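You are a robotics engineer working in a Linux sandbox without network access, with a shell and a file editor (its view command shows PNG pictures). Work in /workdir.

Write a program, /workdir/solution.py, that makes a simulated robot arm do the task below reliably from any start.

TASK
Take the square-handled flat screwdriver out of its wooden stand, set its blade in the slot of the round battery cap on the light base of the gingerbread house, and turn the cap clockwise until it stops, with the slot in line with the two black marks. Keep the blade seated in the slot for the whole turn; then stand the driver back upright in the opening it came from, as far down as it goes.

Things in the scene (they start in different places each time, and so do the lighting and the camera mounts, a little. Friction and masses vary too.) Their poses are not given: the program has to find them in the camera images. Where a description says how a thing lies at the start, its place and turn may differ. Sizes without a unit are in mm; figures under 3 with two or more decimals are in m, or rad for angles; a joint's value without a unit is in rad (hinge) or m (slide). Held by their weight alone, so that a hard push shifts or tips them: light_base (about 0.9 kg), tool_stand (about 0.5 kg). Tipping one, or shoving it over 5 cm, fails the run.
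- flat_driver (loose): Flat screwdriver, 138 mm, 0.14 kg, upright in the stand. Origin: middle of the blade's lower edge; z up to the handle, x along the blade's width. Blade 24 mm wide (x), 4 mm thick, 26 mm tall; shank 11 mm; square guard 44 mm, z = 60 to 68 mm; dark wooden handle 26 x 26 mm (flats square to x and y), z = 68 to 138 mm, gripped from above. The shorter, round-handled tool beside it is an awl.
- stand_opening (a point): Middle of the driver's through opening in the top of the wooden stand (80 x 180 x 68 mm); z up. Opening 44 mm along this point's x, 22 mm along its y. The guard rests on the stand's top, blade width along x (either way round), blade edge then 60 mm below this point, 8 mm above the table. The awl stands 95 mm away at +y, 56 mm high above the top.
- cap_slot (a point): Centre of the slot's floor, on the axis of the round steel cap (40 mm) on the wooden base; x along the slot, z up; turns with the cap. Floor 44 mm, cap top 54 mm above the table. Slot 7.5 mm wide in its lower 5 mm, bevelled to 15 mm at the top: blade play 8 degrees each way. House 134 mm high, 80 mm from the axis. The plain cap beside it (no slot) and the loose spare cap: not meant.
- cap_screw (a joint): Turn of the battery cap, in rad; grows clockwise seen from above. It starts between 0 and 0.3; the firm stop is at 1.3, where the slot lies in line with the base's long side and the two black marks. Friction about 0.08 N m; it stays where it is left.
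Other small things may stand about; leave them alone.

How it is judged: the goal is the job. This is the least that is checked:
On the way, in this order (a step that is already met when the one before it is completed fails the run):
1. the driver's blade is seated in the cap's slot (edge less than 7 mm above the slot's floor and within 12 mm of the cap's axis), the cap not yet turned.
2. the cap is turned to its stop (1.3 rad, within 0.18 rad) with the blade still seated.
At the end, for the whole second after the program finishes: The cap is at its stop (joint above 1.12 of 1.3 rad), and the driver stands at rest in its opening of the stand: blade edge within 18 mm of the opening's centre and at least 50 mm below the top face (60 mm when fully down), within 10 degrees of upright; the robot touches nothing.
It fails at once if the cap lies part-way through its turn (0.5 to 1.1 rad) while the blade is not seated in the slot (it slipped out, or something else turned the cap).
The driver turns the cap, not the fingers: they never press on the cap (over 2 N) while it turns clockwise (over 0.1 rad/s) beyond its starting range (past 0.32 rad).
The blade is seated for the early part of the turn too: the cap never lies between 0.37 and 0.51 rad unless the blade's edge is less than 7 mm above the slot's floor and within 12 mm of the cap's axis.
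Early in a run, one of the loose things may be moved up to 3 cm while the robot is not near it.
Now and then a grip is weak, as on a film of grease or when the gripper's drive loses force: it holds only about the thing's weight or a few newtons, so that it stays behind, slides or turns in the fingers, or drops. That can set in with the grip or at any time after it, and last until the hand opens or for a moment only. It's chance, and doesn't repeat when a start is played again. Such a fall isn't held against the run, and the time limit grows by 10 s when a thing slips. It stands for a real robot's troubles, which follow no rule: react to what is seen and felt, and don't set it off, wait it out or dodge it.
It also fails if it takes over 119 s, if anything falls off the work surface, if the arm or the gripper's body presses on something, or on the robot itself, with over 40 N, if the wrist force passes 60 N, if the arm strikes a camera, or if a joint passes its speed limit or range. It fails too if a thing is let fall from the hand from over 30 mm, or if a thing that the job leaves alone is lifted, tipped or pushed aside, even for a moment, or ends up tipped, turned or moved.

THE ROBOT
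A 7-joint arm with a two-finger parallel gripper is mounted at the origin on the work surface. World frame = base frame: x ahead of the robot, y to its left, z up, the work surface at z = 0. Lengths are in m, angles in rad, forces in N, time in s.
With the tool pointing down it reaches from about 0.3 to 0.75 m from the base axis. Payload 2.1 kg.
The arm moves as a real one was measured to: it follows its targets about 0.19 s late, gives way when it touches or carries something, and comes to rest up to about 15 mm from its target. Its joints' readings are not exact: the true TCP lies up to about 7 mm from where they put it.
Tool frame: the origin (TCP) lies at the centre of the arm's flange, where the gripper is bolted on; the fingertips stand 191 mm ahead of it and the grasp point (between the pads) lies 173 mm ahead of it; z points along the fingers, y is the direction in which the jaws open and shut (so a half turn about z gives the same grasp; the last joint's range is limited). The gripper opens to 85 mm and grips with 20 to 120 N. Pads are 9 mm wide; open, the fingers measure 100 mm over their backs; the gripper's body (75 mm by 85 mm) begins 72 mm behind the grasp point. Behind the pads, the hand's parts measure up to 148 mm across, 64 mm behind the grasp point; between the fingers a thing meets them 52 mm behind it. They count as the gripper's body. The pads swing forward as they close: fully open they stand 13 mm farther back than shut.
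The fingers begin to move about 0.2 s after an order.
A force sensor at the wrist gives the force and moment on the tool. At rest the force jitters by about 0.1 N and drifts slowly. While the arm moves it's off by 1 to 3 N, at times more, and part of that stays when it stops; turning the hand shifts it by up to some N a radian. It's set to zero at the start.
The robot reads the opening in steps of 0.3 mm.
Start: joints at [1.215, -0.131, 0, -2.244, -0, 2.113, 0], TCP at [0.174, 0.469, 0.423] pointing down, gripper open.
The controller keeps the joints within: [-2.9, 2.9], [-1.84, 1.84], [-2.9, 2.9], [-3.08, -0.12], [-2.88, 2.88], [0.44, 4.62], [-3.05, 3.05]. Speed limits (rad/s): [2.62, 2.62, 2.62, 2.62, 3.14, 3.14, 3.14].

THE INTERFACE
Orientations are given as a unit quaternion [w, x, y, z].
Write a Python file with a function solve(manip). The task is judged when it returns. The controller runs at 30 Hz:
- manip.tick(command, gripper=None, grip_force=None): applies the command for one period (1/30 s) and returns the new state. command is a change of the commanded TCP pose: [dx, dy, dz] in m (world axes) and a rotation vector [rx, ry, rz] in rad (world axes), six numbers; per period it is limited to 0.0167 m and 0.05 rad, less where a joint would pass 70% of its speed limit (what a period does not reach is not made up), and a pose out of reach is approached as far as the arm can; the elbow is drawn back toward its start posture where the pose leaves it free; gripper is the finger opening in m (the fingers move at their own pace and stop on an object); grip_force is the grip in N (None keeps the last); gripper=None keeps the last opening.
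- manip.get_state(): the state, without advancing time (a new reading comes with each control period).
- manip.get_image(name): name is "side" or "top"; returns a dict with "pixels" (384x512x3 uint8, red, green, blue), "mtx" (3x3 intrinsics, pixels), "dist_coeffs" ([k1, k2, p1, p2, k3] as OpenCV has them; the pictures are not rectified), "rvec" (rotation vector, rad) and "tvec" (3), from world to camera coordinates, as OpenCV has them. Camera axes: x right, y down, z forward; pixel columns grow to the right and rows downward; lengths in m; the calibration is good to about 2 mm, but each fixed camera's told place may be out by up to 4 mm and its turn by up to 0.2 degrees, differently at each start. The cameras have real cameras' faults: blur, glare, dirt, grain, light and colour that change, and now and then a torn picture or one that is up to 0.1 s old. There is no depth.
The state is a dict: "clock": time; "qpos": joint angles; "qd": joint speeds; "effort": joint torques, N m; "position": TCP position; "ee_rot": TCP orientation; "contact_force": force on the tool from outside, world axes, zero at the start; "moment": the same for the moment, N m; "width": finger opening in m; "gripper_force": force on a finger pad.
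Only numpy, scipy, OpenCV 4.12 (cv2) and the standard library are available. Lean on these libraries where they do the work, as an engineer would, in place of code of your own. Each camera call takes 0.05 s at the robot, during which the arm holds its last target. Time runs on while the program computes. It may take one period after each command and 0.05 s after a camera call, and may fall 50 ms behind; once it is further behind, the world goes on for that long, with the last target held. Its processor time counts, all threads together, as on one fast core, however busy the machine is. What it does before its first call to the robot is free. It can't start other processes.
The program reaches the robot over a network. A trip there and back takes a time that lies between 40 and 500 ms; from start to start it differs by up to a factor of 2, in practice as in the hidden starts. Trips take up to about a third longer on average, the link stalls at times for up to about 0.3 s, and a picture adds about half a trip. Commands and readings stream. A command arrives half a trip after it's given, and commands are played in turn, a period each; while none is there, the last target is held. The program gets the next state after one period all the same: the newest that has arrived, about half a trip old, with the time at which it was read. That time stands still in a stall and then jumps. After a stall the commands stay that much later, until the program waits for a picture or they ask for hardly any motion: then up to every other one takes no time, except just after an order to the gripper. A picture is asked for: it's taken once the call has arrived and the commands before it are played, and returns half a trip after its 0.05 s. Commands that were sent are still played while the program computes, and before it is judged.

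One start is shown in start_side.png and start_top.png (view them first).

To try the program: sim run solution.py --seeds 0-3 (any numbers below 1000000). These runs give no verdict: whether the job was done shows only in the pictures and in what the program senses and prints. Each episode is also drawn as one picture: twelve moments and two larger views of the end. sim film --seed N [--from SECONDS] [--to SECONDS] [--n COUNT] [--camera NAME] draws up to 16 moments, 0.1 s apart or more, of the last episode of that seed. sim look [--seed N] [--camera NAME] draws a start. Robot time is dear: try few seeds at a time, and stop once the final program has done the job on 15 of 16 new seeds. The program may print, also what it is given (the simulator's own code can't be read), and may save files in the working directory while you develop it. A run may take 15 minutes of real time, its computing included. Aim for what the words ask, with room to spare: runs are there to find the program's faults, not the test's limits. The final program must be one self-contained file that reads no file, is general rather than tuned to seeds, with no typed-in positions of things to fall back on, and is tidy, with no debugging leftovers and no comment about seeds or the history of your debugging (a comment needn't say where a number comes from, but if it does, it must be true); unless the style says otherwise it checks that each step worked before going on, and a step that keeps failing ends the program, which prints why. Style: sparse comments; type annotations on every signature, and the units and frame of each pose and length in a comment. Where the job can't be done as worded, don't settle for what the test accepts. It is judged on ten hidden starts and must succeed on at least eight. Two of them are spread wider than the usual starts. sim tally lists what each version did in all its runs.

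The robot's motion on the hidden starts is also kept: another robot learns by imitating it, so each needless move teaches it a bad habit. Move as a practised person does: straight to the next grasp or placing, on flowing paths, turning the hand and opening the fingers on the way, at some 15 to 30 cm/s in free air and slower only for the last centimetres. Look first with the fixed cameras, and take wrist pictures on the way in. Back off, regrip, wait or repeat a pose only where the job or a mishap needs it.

View /workdir/start_side.png

View /workdir/start_top.png

```bash
cd /workdir; ls -la; sim --help; which python python3; python3 -c "import cv2, numpy, scipy; print(cv2.__version__, numpy.__version__, scipy.__version__)"; nproc
```

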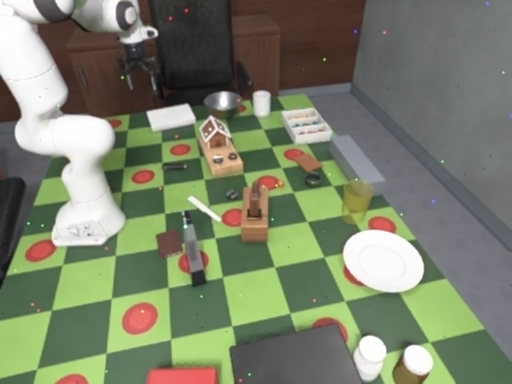

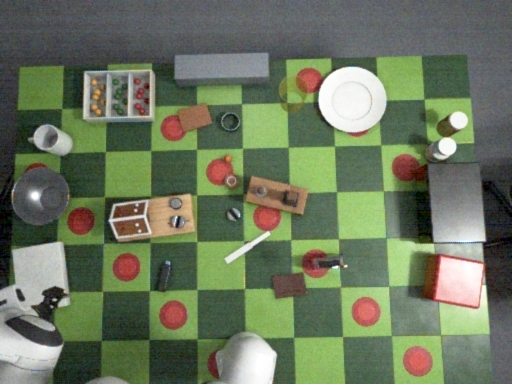

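```text
total 544
drwxr-xr-x  3 agent agent   4096 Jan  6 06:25 .
drwxr-xr-x 23 root  root    4096 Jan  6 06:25 ..
drwxr-xr-x  2 agent agent   4096 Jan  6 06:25 pics
-rw-r--r--  1 agent agent 227379 Jan  1  1970 start_side.png
-rw-r--r--  1 agent agent 314104 Jan  1  1970 start_top.png
usage: sim [-h] {run,look,film,tally} ...

positional arguments:
  {run,look,film,tally}

options:
  -h, --help            show this help message and exit
/bin/python
/bin/python3
4.12.0 2.3.5 1.16.1
4
```

```bash
cd /workdir; sim run --help; sim look --help; sim film --help; sim tally --help; ls pics; sim tally; pip list 2>/dev/null
```

```bash
cd /workdir; python -c "
import cv2
a=cv2.imread('start_top.png');b=cv2.imread('start_side.png')
print(a.shape)
cv2.imwrite('/tmp/a.png',cv2.resize(a[160:260,100:320],None,fx=6,fy=6,interpolation=cv2.INTER_CUBIC))
cv2.imwrite('/tmp/b.png',cv2.resize(b[105:255,180:300],None,fx=7,fy=7,interpolation=cv2.INTER_CUBIC))
"
```

View /tmp/a.png

View /tmp/b.png

```text
usage: sim run [-h] [--seeds SEEDS] [--film] program

positional arguments:
  program

options:
  -h, --help     show this help message and exit
  --seeds SEEDS
  --film
usage: sim look [-h] [--seed SEED] [--camera CAMERA]

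options:
  -h, --help       show this help message and exit
  --seed SEED
  --camera CAMERA
usage: sim film [-h] [--seed SEED] [--from START] [--to STOP] [--n N]
                [--camera CAMERA]

options:
  -h, --help       show this help message and exit
  --seed SEED
  --from START
  --to STOP
  --n N
  --camera CAMERA
usage: sim tally [-h] [program]

positional arguments:
  program

options:
  -h, --help  show this help message and exit
no runs yet
```

```text
(384, 512, 3)
```

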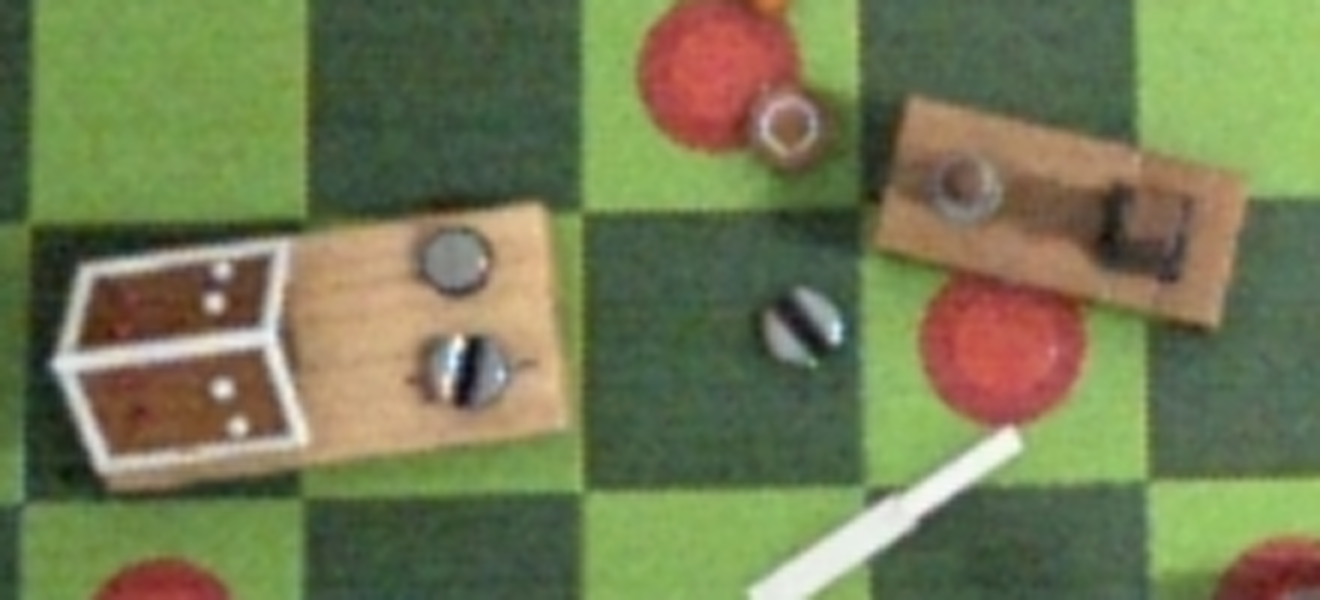

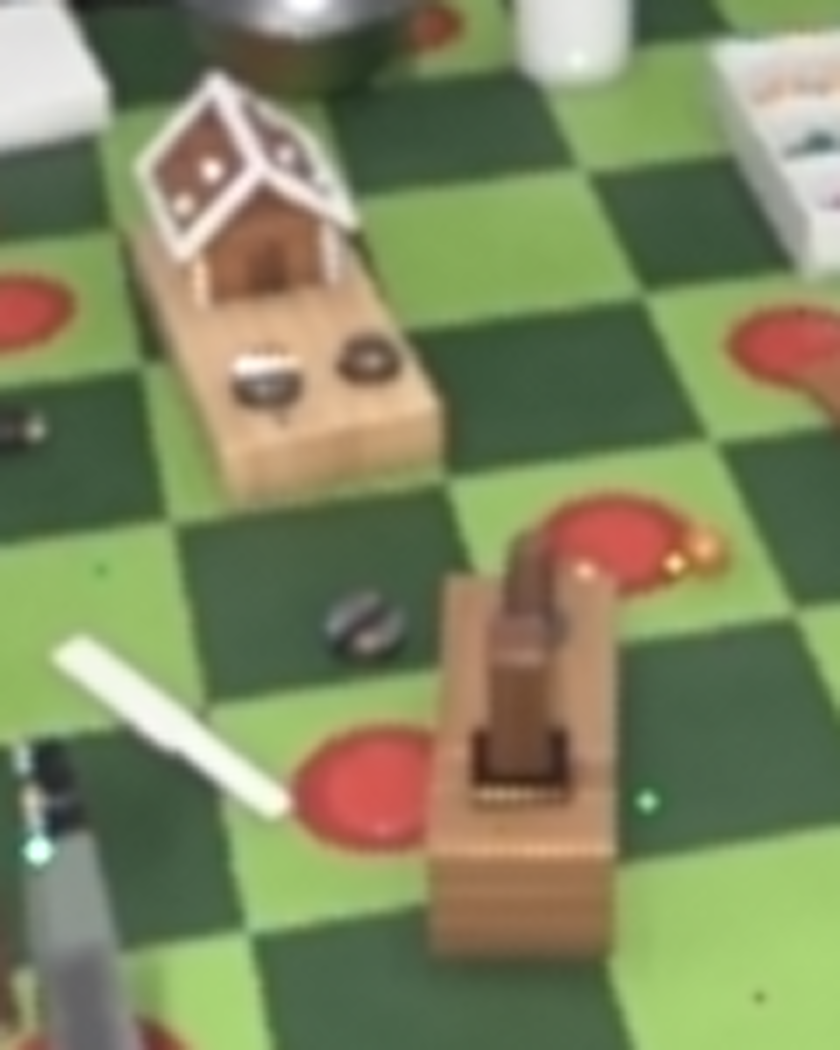

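```bash
cd /workdir; for s in 0 1 2; do sim look --seed $s; done; sim look --seed 3 --camera top; ls -la pics; python -c "
import cv2,glob
for f in glob.glob('pics/*'): print(f,cv2.imread(f).shape)"
```

```text
picture: /workdir/pics/look_1.png
picture: /workdir/pics/look_2.png
picture: /workdir/pics/look_3.png
picture: /workdir/pics/look_4.png
total 944
drwxr-xr-x 2 agent agent   4096 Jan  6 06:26 .
drwxr-xr-x 3 agent agent   4096 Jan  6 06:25 ..
-rw-r--r-- 1 agent agent 233297 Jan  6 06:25 look_1.png
-rw-r--r-- 1 agent agent 235369 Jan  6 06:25 look_2.png
-rw-r--r-- 1 agent agent 230547 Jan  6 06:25 look_3.png
-rw-r--r-- 1 agent agent 252283 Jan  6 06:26 look_4.png
pics/look_4.png (384, 512, 3)
pics/look_3.png (384, 512, 3)
pics/look_1.png (384, 512, 3)
pics/look_2.png (384, 512, 3)
```

```bash
cd /workdir; mkdir -p looks; for s in $(seq 0 23); do for c in top side; do f=$(sim look --seed $s --camera $c | awk '{print $2}'); mv $f looks/${c}_$s.png; done; done; python -c "
import cv2,numpy as np
for c in ['top','side']:
  for k in range(2):
    im=[cv2.imread(f'looks/{c}_{s}.png') for s in range(12*k,12*k+12)]
    cv2.imwrite(f'/tmp/{c}{k}.png',np.vstack([np.hstack(im[i*4:i*4+4]) for i in range(3)]))
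"
```

View /tmp/top0.png

View /tmp/side0.png

View /tmp/top1.png

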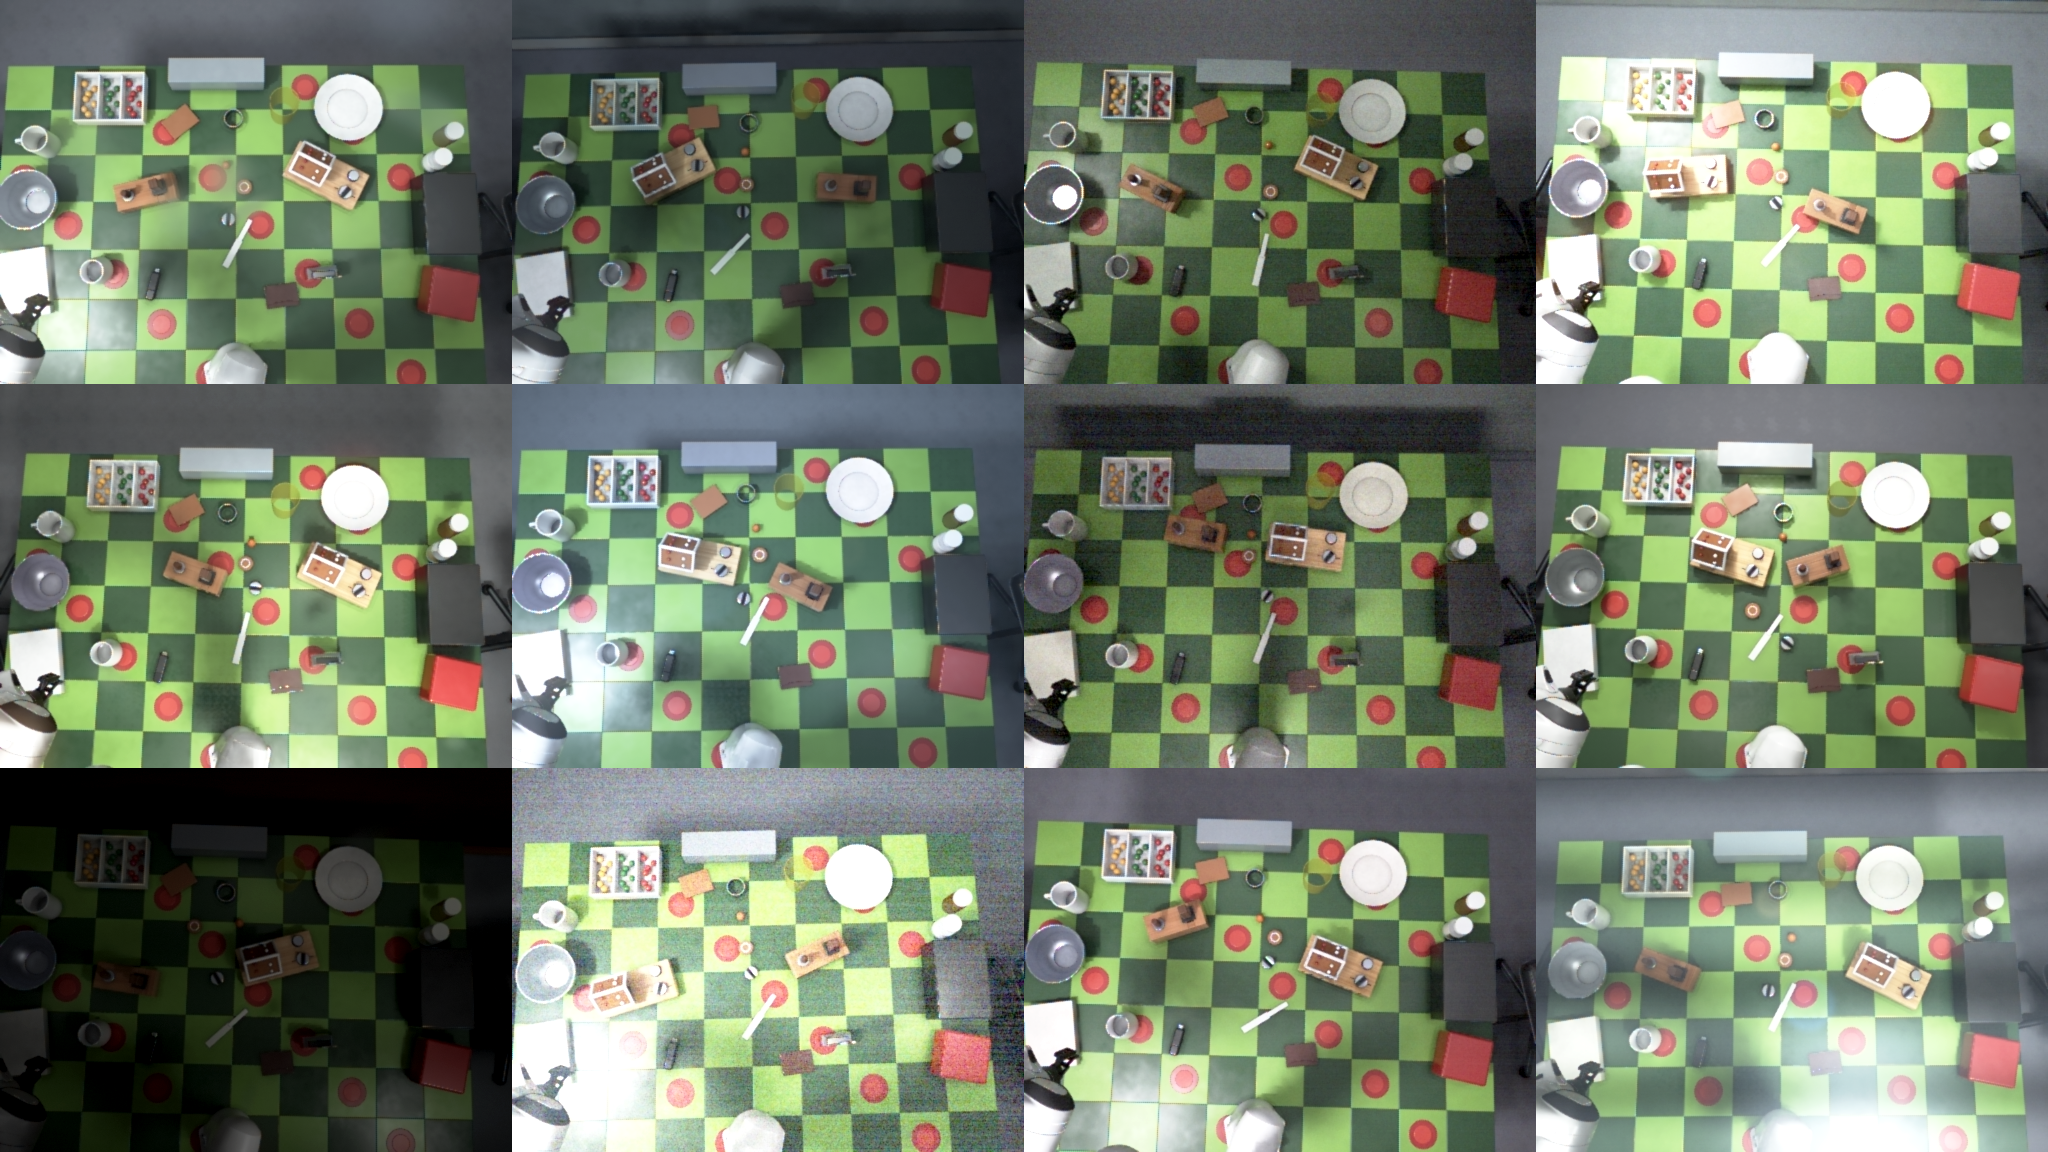

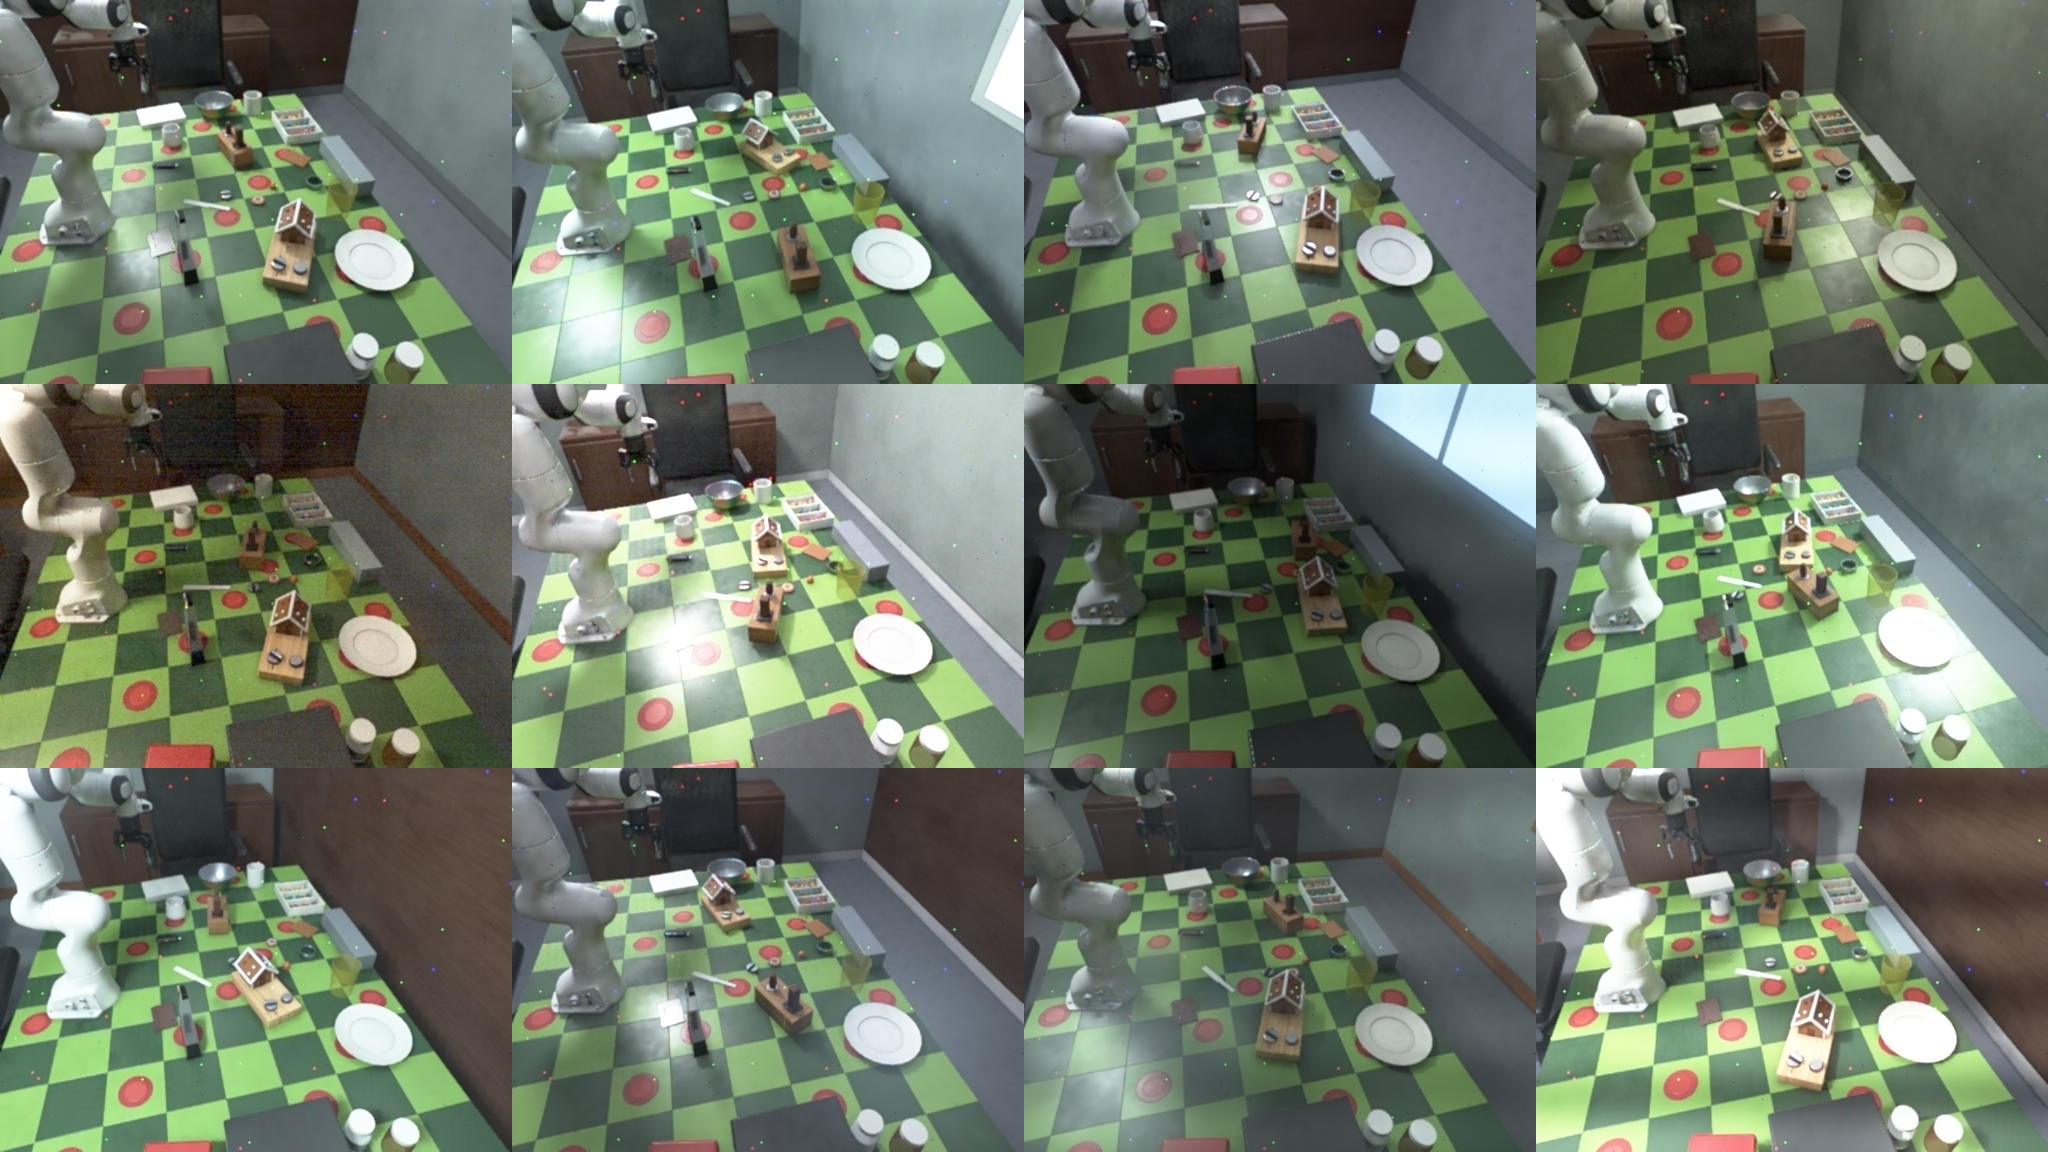

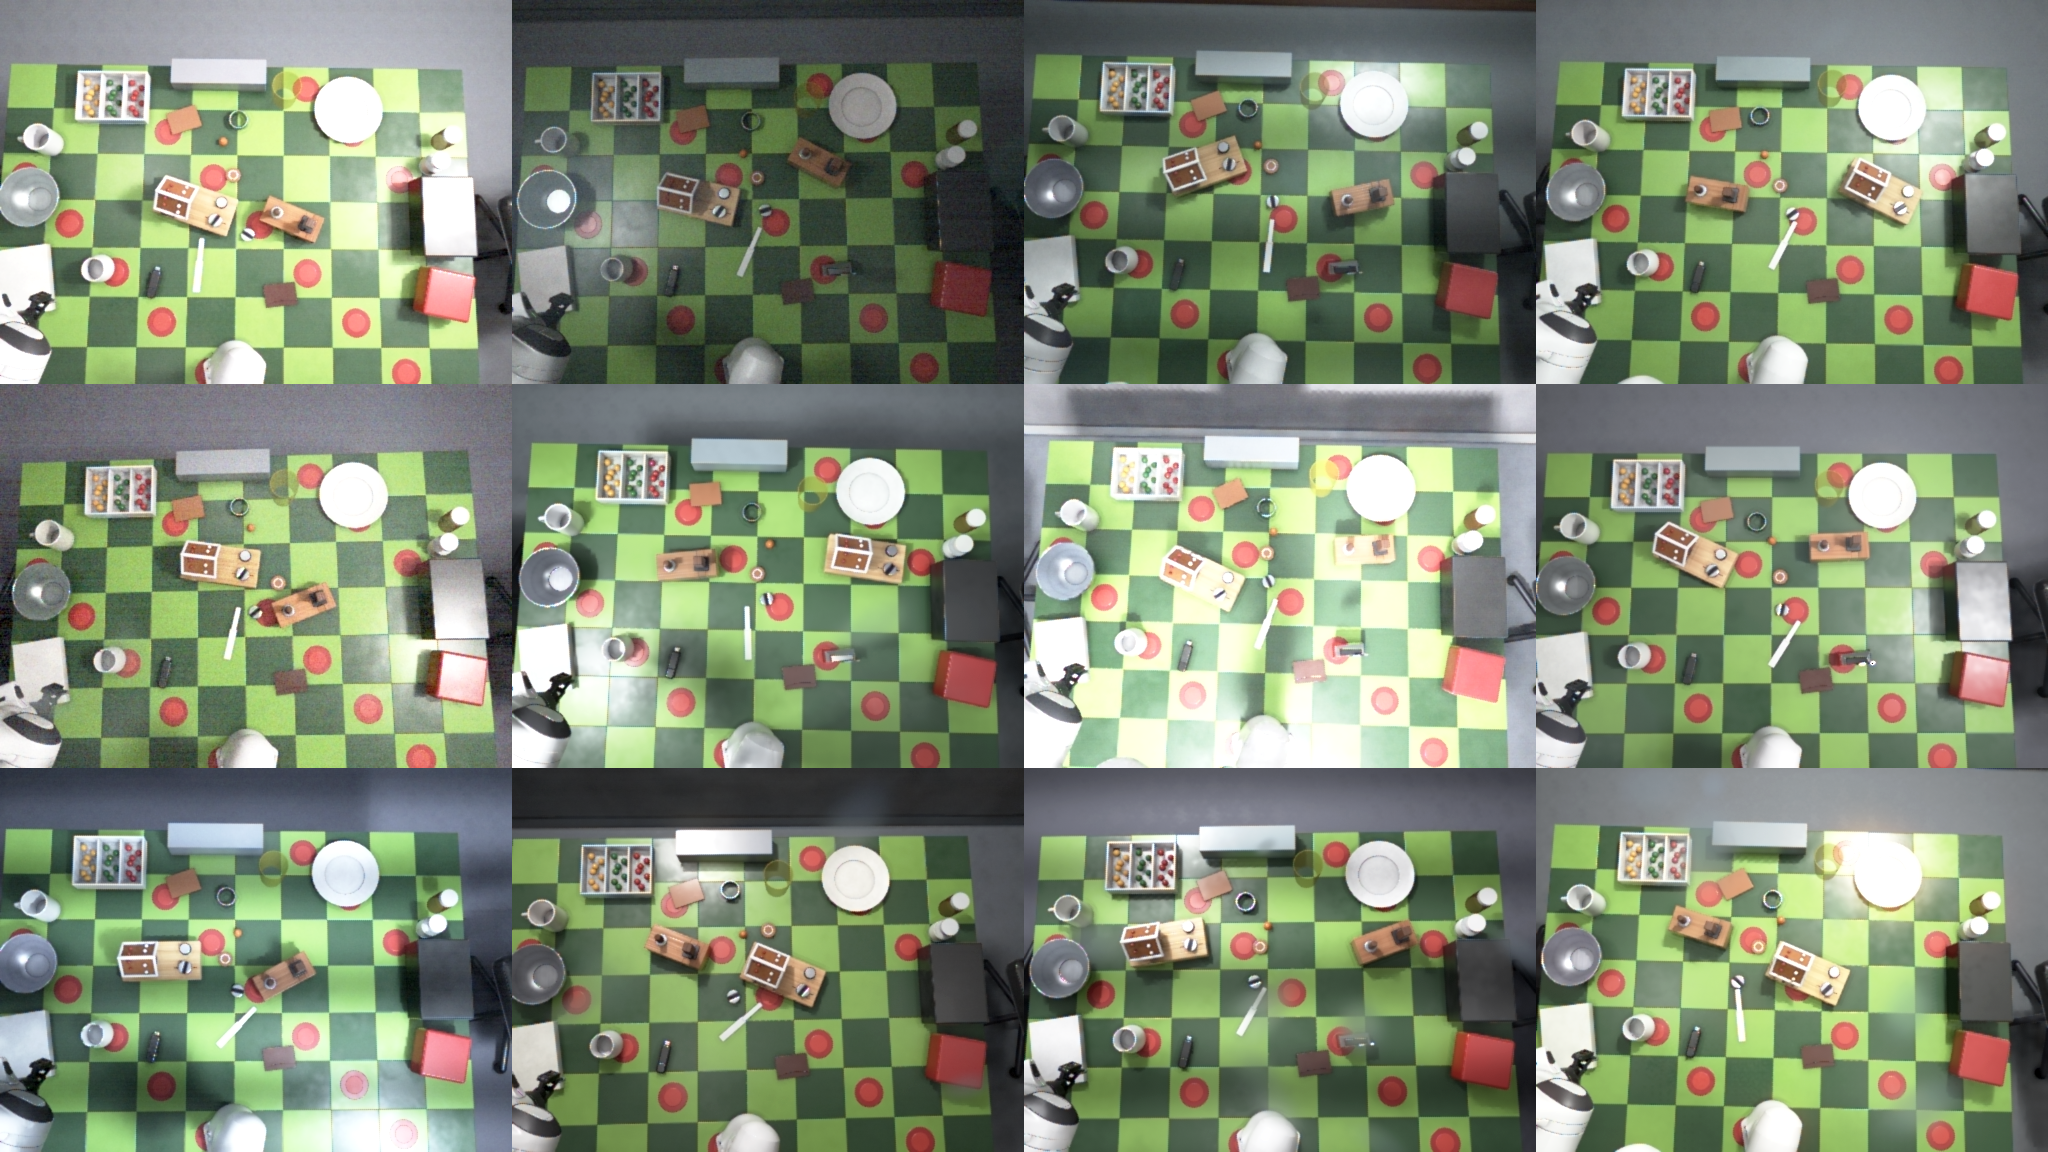

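```bash
cd /workdir; mkdir -p data dev; cat > dev/cap.py <<'E'
import pickle, time, numpy as np
def solve(manip):
    out={'s0':manip.get_state(),'top':[],'side':[],'clk':[]}
    for i in range(2):
        for c in ('top','side'):
            out[c].append(manip.get_image(c)); out['clk'].append(manip.get_state()['clock'])
    n='data/cap_%d.pkl'%(int(out['top'][0]['pixels'].sum())%1000000)
    pickle.dump(out,open(n,'wb')); print(n,out['clk'])
E
time sim run dev/cap.py --seeds 0-11; python -c "
import pickle,glob,numpy as np,cv2
np.set_printoptions(precision=4,suppress=True)
for f in sorted(glob.glob('data/cap*'))[:3]:
  d=pickle.load(open(f,'rb'));print(d['s0'])
  for c in ('top','side'):
    i=d[c][0];R=cv2.Rodrigues(np.array(i['rvec']))[0];print(c,i.keys(),i['mtx'],i['dist_coeffs'],-R.T@np.array(i['tvec']),R[2])
"
```

```text
seed 0: ran (4.25 s)
  peaks (forces smoothed over 0.04 s; joint_speed as a share of its limit): {'wrist_N': 0.04, 'joint_speed': 0.0}
  printed:
    data/cap_849363.pkl [0.5167, 1.275, 2.0167, 2.7333]
seed 1: ran (3.86 s)
  peaks (forces smoothed over 0.04 s; joint_speed as a share of its limit): {'wrist_N': 0.04, 'joint_speed': 0.0}
  printed:
    data/cap_683222.pkl [0.425, 1.0833, 1.7, 2.3833]
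seed 2: ran (4.59 s)
  peaks (forces smoothed over 0.04 s; joint_speed as a share of its limit): {'wrist_N': 0.04, 'joint_speed': 0.0}
  printed:
    data/cap_331054.pkl [0.5583, 1.3667, 2.1167, 2.9667]
seed 3: ran (3.41 s)
  peaks (forces smoothed over 0.04 s; joint_speed as a share of its limit): {'wrist_N': 0.04, 'joint_speed': 0.0}
  printed:
    data/cap_544073.pkl [0.3667, 0.9333, 1.45, 1.9583]
seed 4: ran (4.23 s)
  peaks (forces smoothed over 0.04 s; joint_speed as a share of its limit): {'wrist_N': 0.04, 'joint_speed': 0.0}
  printed:
    data/cap_508025.pkl [0.5333, 1.225, 1.9167, 2.675]
seed 5: ran (3.68 s)
  peaks (forces smoothed over 0.04 s; joint_speed as a share of its limit): {'wrist_N': 0.04, 'joint_speed': 0.0}
  printed:
    data/cap_321603.pkl [0.5, 1.0833, 1.6417, 2.1917]
seed 6: ran (4.69 s)
  peaks (forces smoothed over 0.04 s; joint_speed as a share of its limit): {'wrist_N': 0.04, 'joint_speed': 0.0}
  printed:
    data/cap_55278.pkl [0.5667, 1.425, 2.2583, 3.1167]
seed 7: ran (4.54 s)
  peaks (forces smoothed over 0.04 s; joint_speed as a share of its limit): {'wrist_N': 0.04, 'joint_speed': 0.0}
  printed:
    data/cap_668146.pkl [0.5917, 1.4667, 2.2417, 3.0167]
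seed 8: ran (4.58 s)
  peaks (forces smoothed over 0.04 s; joint_speed as a share of its limit): {'wrist_N': 0.04, 'joint_speed': 0.0}
  printed:
    data/cap_879115.pkl [0.6, 1.45, 2.1833, 3.0083]
seed 9: ran (4.74 s)
  peaks (forces smoothed over 0.04 s; joint_speed as a share of its limit): {'wrist_N': 0.04, 'joint_speed': 0.0}
  printed:
    data/cap_753338.pkl [0.6167, 1.4583, 2.25, 3.1833]
seed 10: ran (4.3 s)
  peaks (forces smoothed over 0.04 s; joint_speed as a share of its limit): {'wrist_N': 0.04, 'joint_speed': 0.0}
  printed:
    data/cap_953273.pkl [0.5, 1.25, 1.9583, 2.7833]
seed 11: ran (3.34 s)
  peaks (forces smoothed over 0.04 s; joint_speed as a share of its limit): {'wrist_N': 0.04, 'joint_speed': 0.0}
  printed:
    data/cap_28657.pkl [0.375, 0.9, 1.4083, 1.85]
12 run
{'clock': 0.0, 'qpos': array([ 1.215 , -0.1317, -0.0001, -2.243 ,  0.    ,  2.1128, -0.    ]), 'qd': array([-0.0005, -0.0007,  0.0001,  0.0001, -0.    ,  0.0001, -0.0001]), 'effort': array([  0.0585, -26.0545,  -0.1973,  22.9704,   0.6191,   2.2709,
         0.0035]), 'position': array([0.1743, 0.4688, 0.4234]), 'ee_rot': array([-0.0005,  0.8211,  0.5708,  0.0007]), 'contact_force': array([0., 0., 0.]), 'moment': array([ 0.0008, -0.006 , -0.0041]), 'gripper_force': 0.0, 'width': 0.08534599999999999}
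top dict_keys(['pixels', 'mtx', 'dist_coeffs', 'rvec', 'tvec']) [[428.408   0.    255.5  ]
 [  0.    428.408 191.5  ]
 [  0.      0.      1.   ]] [0. 0. 0. 0. 0.] [ 0.3419 -0.0554  1.3767] [ 0.1359  0.012  -0.9907]
side dict_keys(['pixels', 'mtx', 'dist_coeffs', 'rvec', 'tvec']) [[351.8187   0.     255.5   ]
 [  0.     351.8187 191.5   ]
 [  0.       0.       1.    ]] [-0.05  0.06  0.    0.    0.  ] [ 0.3115 -0.8999  0.8525] [ 0.1595  0.7334 -0.6608]
{'clock': 0.0, 'qpos': array([ 1.215 , -0.1317, -0.0001, -2.243 ,  0.    ,  2.1128, -0.    ]), 'qd': array([-0.0003, -0.0008,  0.0004,  0.0002,  0.0003, -0.0004,  0.    ]), 'effort': array([ -0.0026, -26.128 ,  -0.0758,  22.8646,   0.6553,   2.3198,
         0.0477]), 'position': array([0.1743, 0.4688, 0.4234]), 'ee_rot': array([-0.0005,  0.8211,  0.5708,  0.0007]), 'contact_force': array([0., 0., 0.]), 'moment': array([-0.0006,  0.0015,  0.0024]), 'gripper_force': 0.0, 'width': 0.08534599999999999}
top dict_keys(['pixels', 'mtx', 'dist_coeffs', 'rvec', 'tvec']) [[428.408   0.    255.5  ]
 [  0.    428.408 191.5  ]
 [  0.      0.      1.   ]] [0. 0. 0. 0. 0.] [ 0.3438 -0.0355  1.3583] [ 0.1307 -0.0166 -0.9913]
side dict_keys(['pixels', 'mtx', 'dist_coeffs', 'rvec', 'tvec']) [[351.8187   0.     255.5   ]
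 [  0.     351.8187 191.5   ]
 [  0.       0.       1.    ]] [-0.05  0.06  0.    0.    0.  ] [ 0.2891 -0.8866  0.8306] [ 0.1998  0.7352 -0.6477]
{'clock': 0.0, 'qpos': array([ 1.215 , -0.1317, -0.0001, -2.2429, -0.    ,  2.1128,  0.    ]), 'qd': array([ 0.0004, -0.    ,  0.0006, -0.0002,  0.0003,  0.0005,  0.0005]), 'effort': array([ -0.043 , -26.0732,  -0.1316,  22.9361,   0.6897,   2.3328,
        -0.0298]), 'position': array([0.1743, 0.4688, 0.4234]), 'ee_rot': array([-0.0005,  0.8211,  0.5708,  0.0007]), 'contact_force': array([0., 0., 0.]), 'moment': array([ 0.0006,  0.0033, -0.0018]), 'gripper_force': 0.0, 'width': 0.08534599999999999}
top dict_keys(['pixels', 'mtx', 'dist_coeffs', 'rvec', 'tvec']) [[428.408   0.    255.5  ]
 [  0.    428.408 191.5  ]
 [  0.      0.      1.   ]] [0. 0. 0. 0. 0.] [ 0.3445 -0.0301  1.37  ] [ 0.1384 -0.0223 -0.9901]
side dict_keys(['pixels', 'mtx', 'dist_coeffs', 'rvec', 'tvec']) [[351.8187   0.     255.5   ]
 [  0.     351.8187 191.5   ]
 [  0.       0.       1.    ]] [-0.05  0.06  0.    0.    0.  ] [ 0.3007 -0.8808  0.8477] [ 0.204   0.7096 -0.6745]

real	0m35.781s
user	0m0.048s
sys	0m0.012s
```

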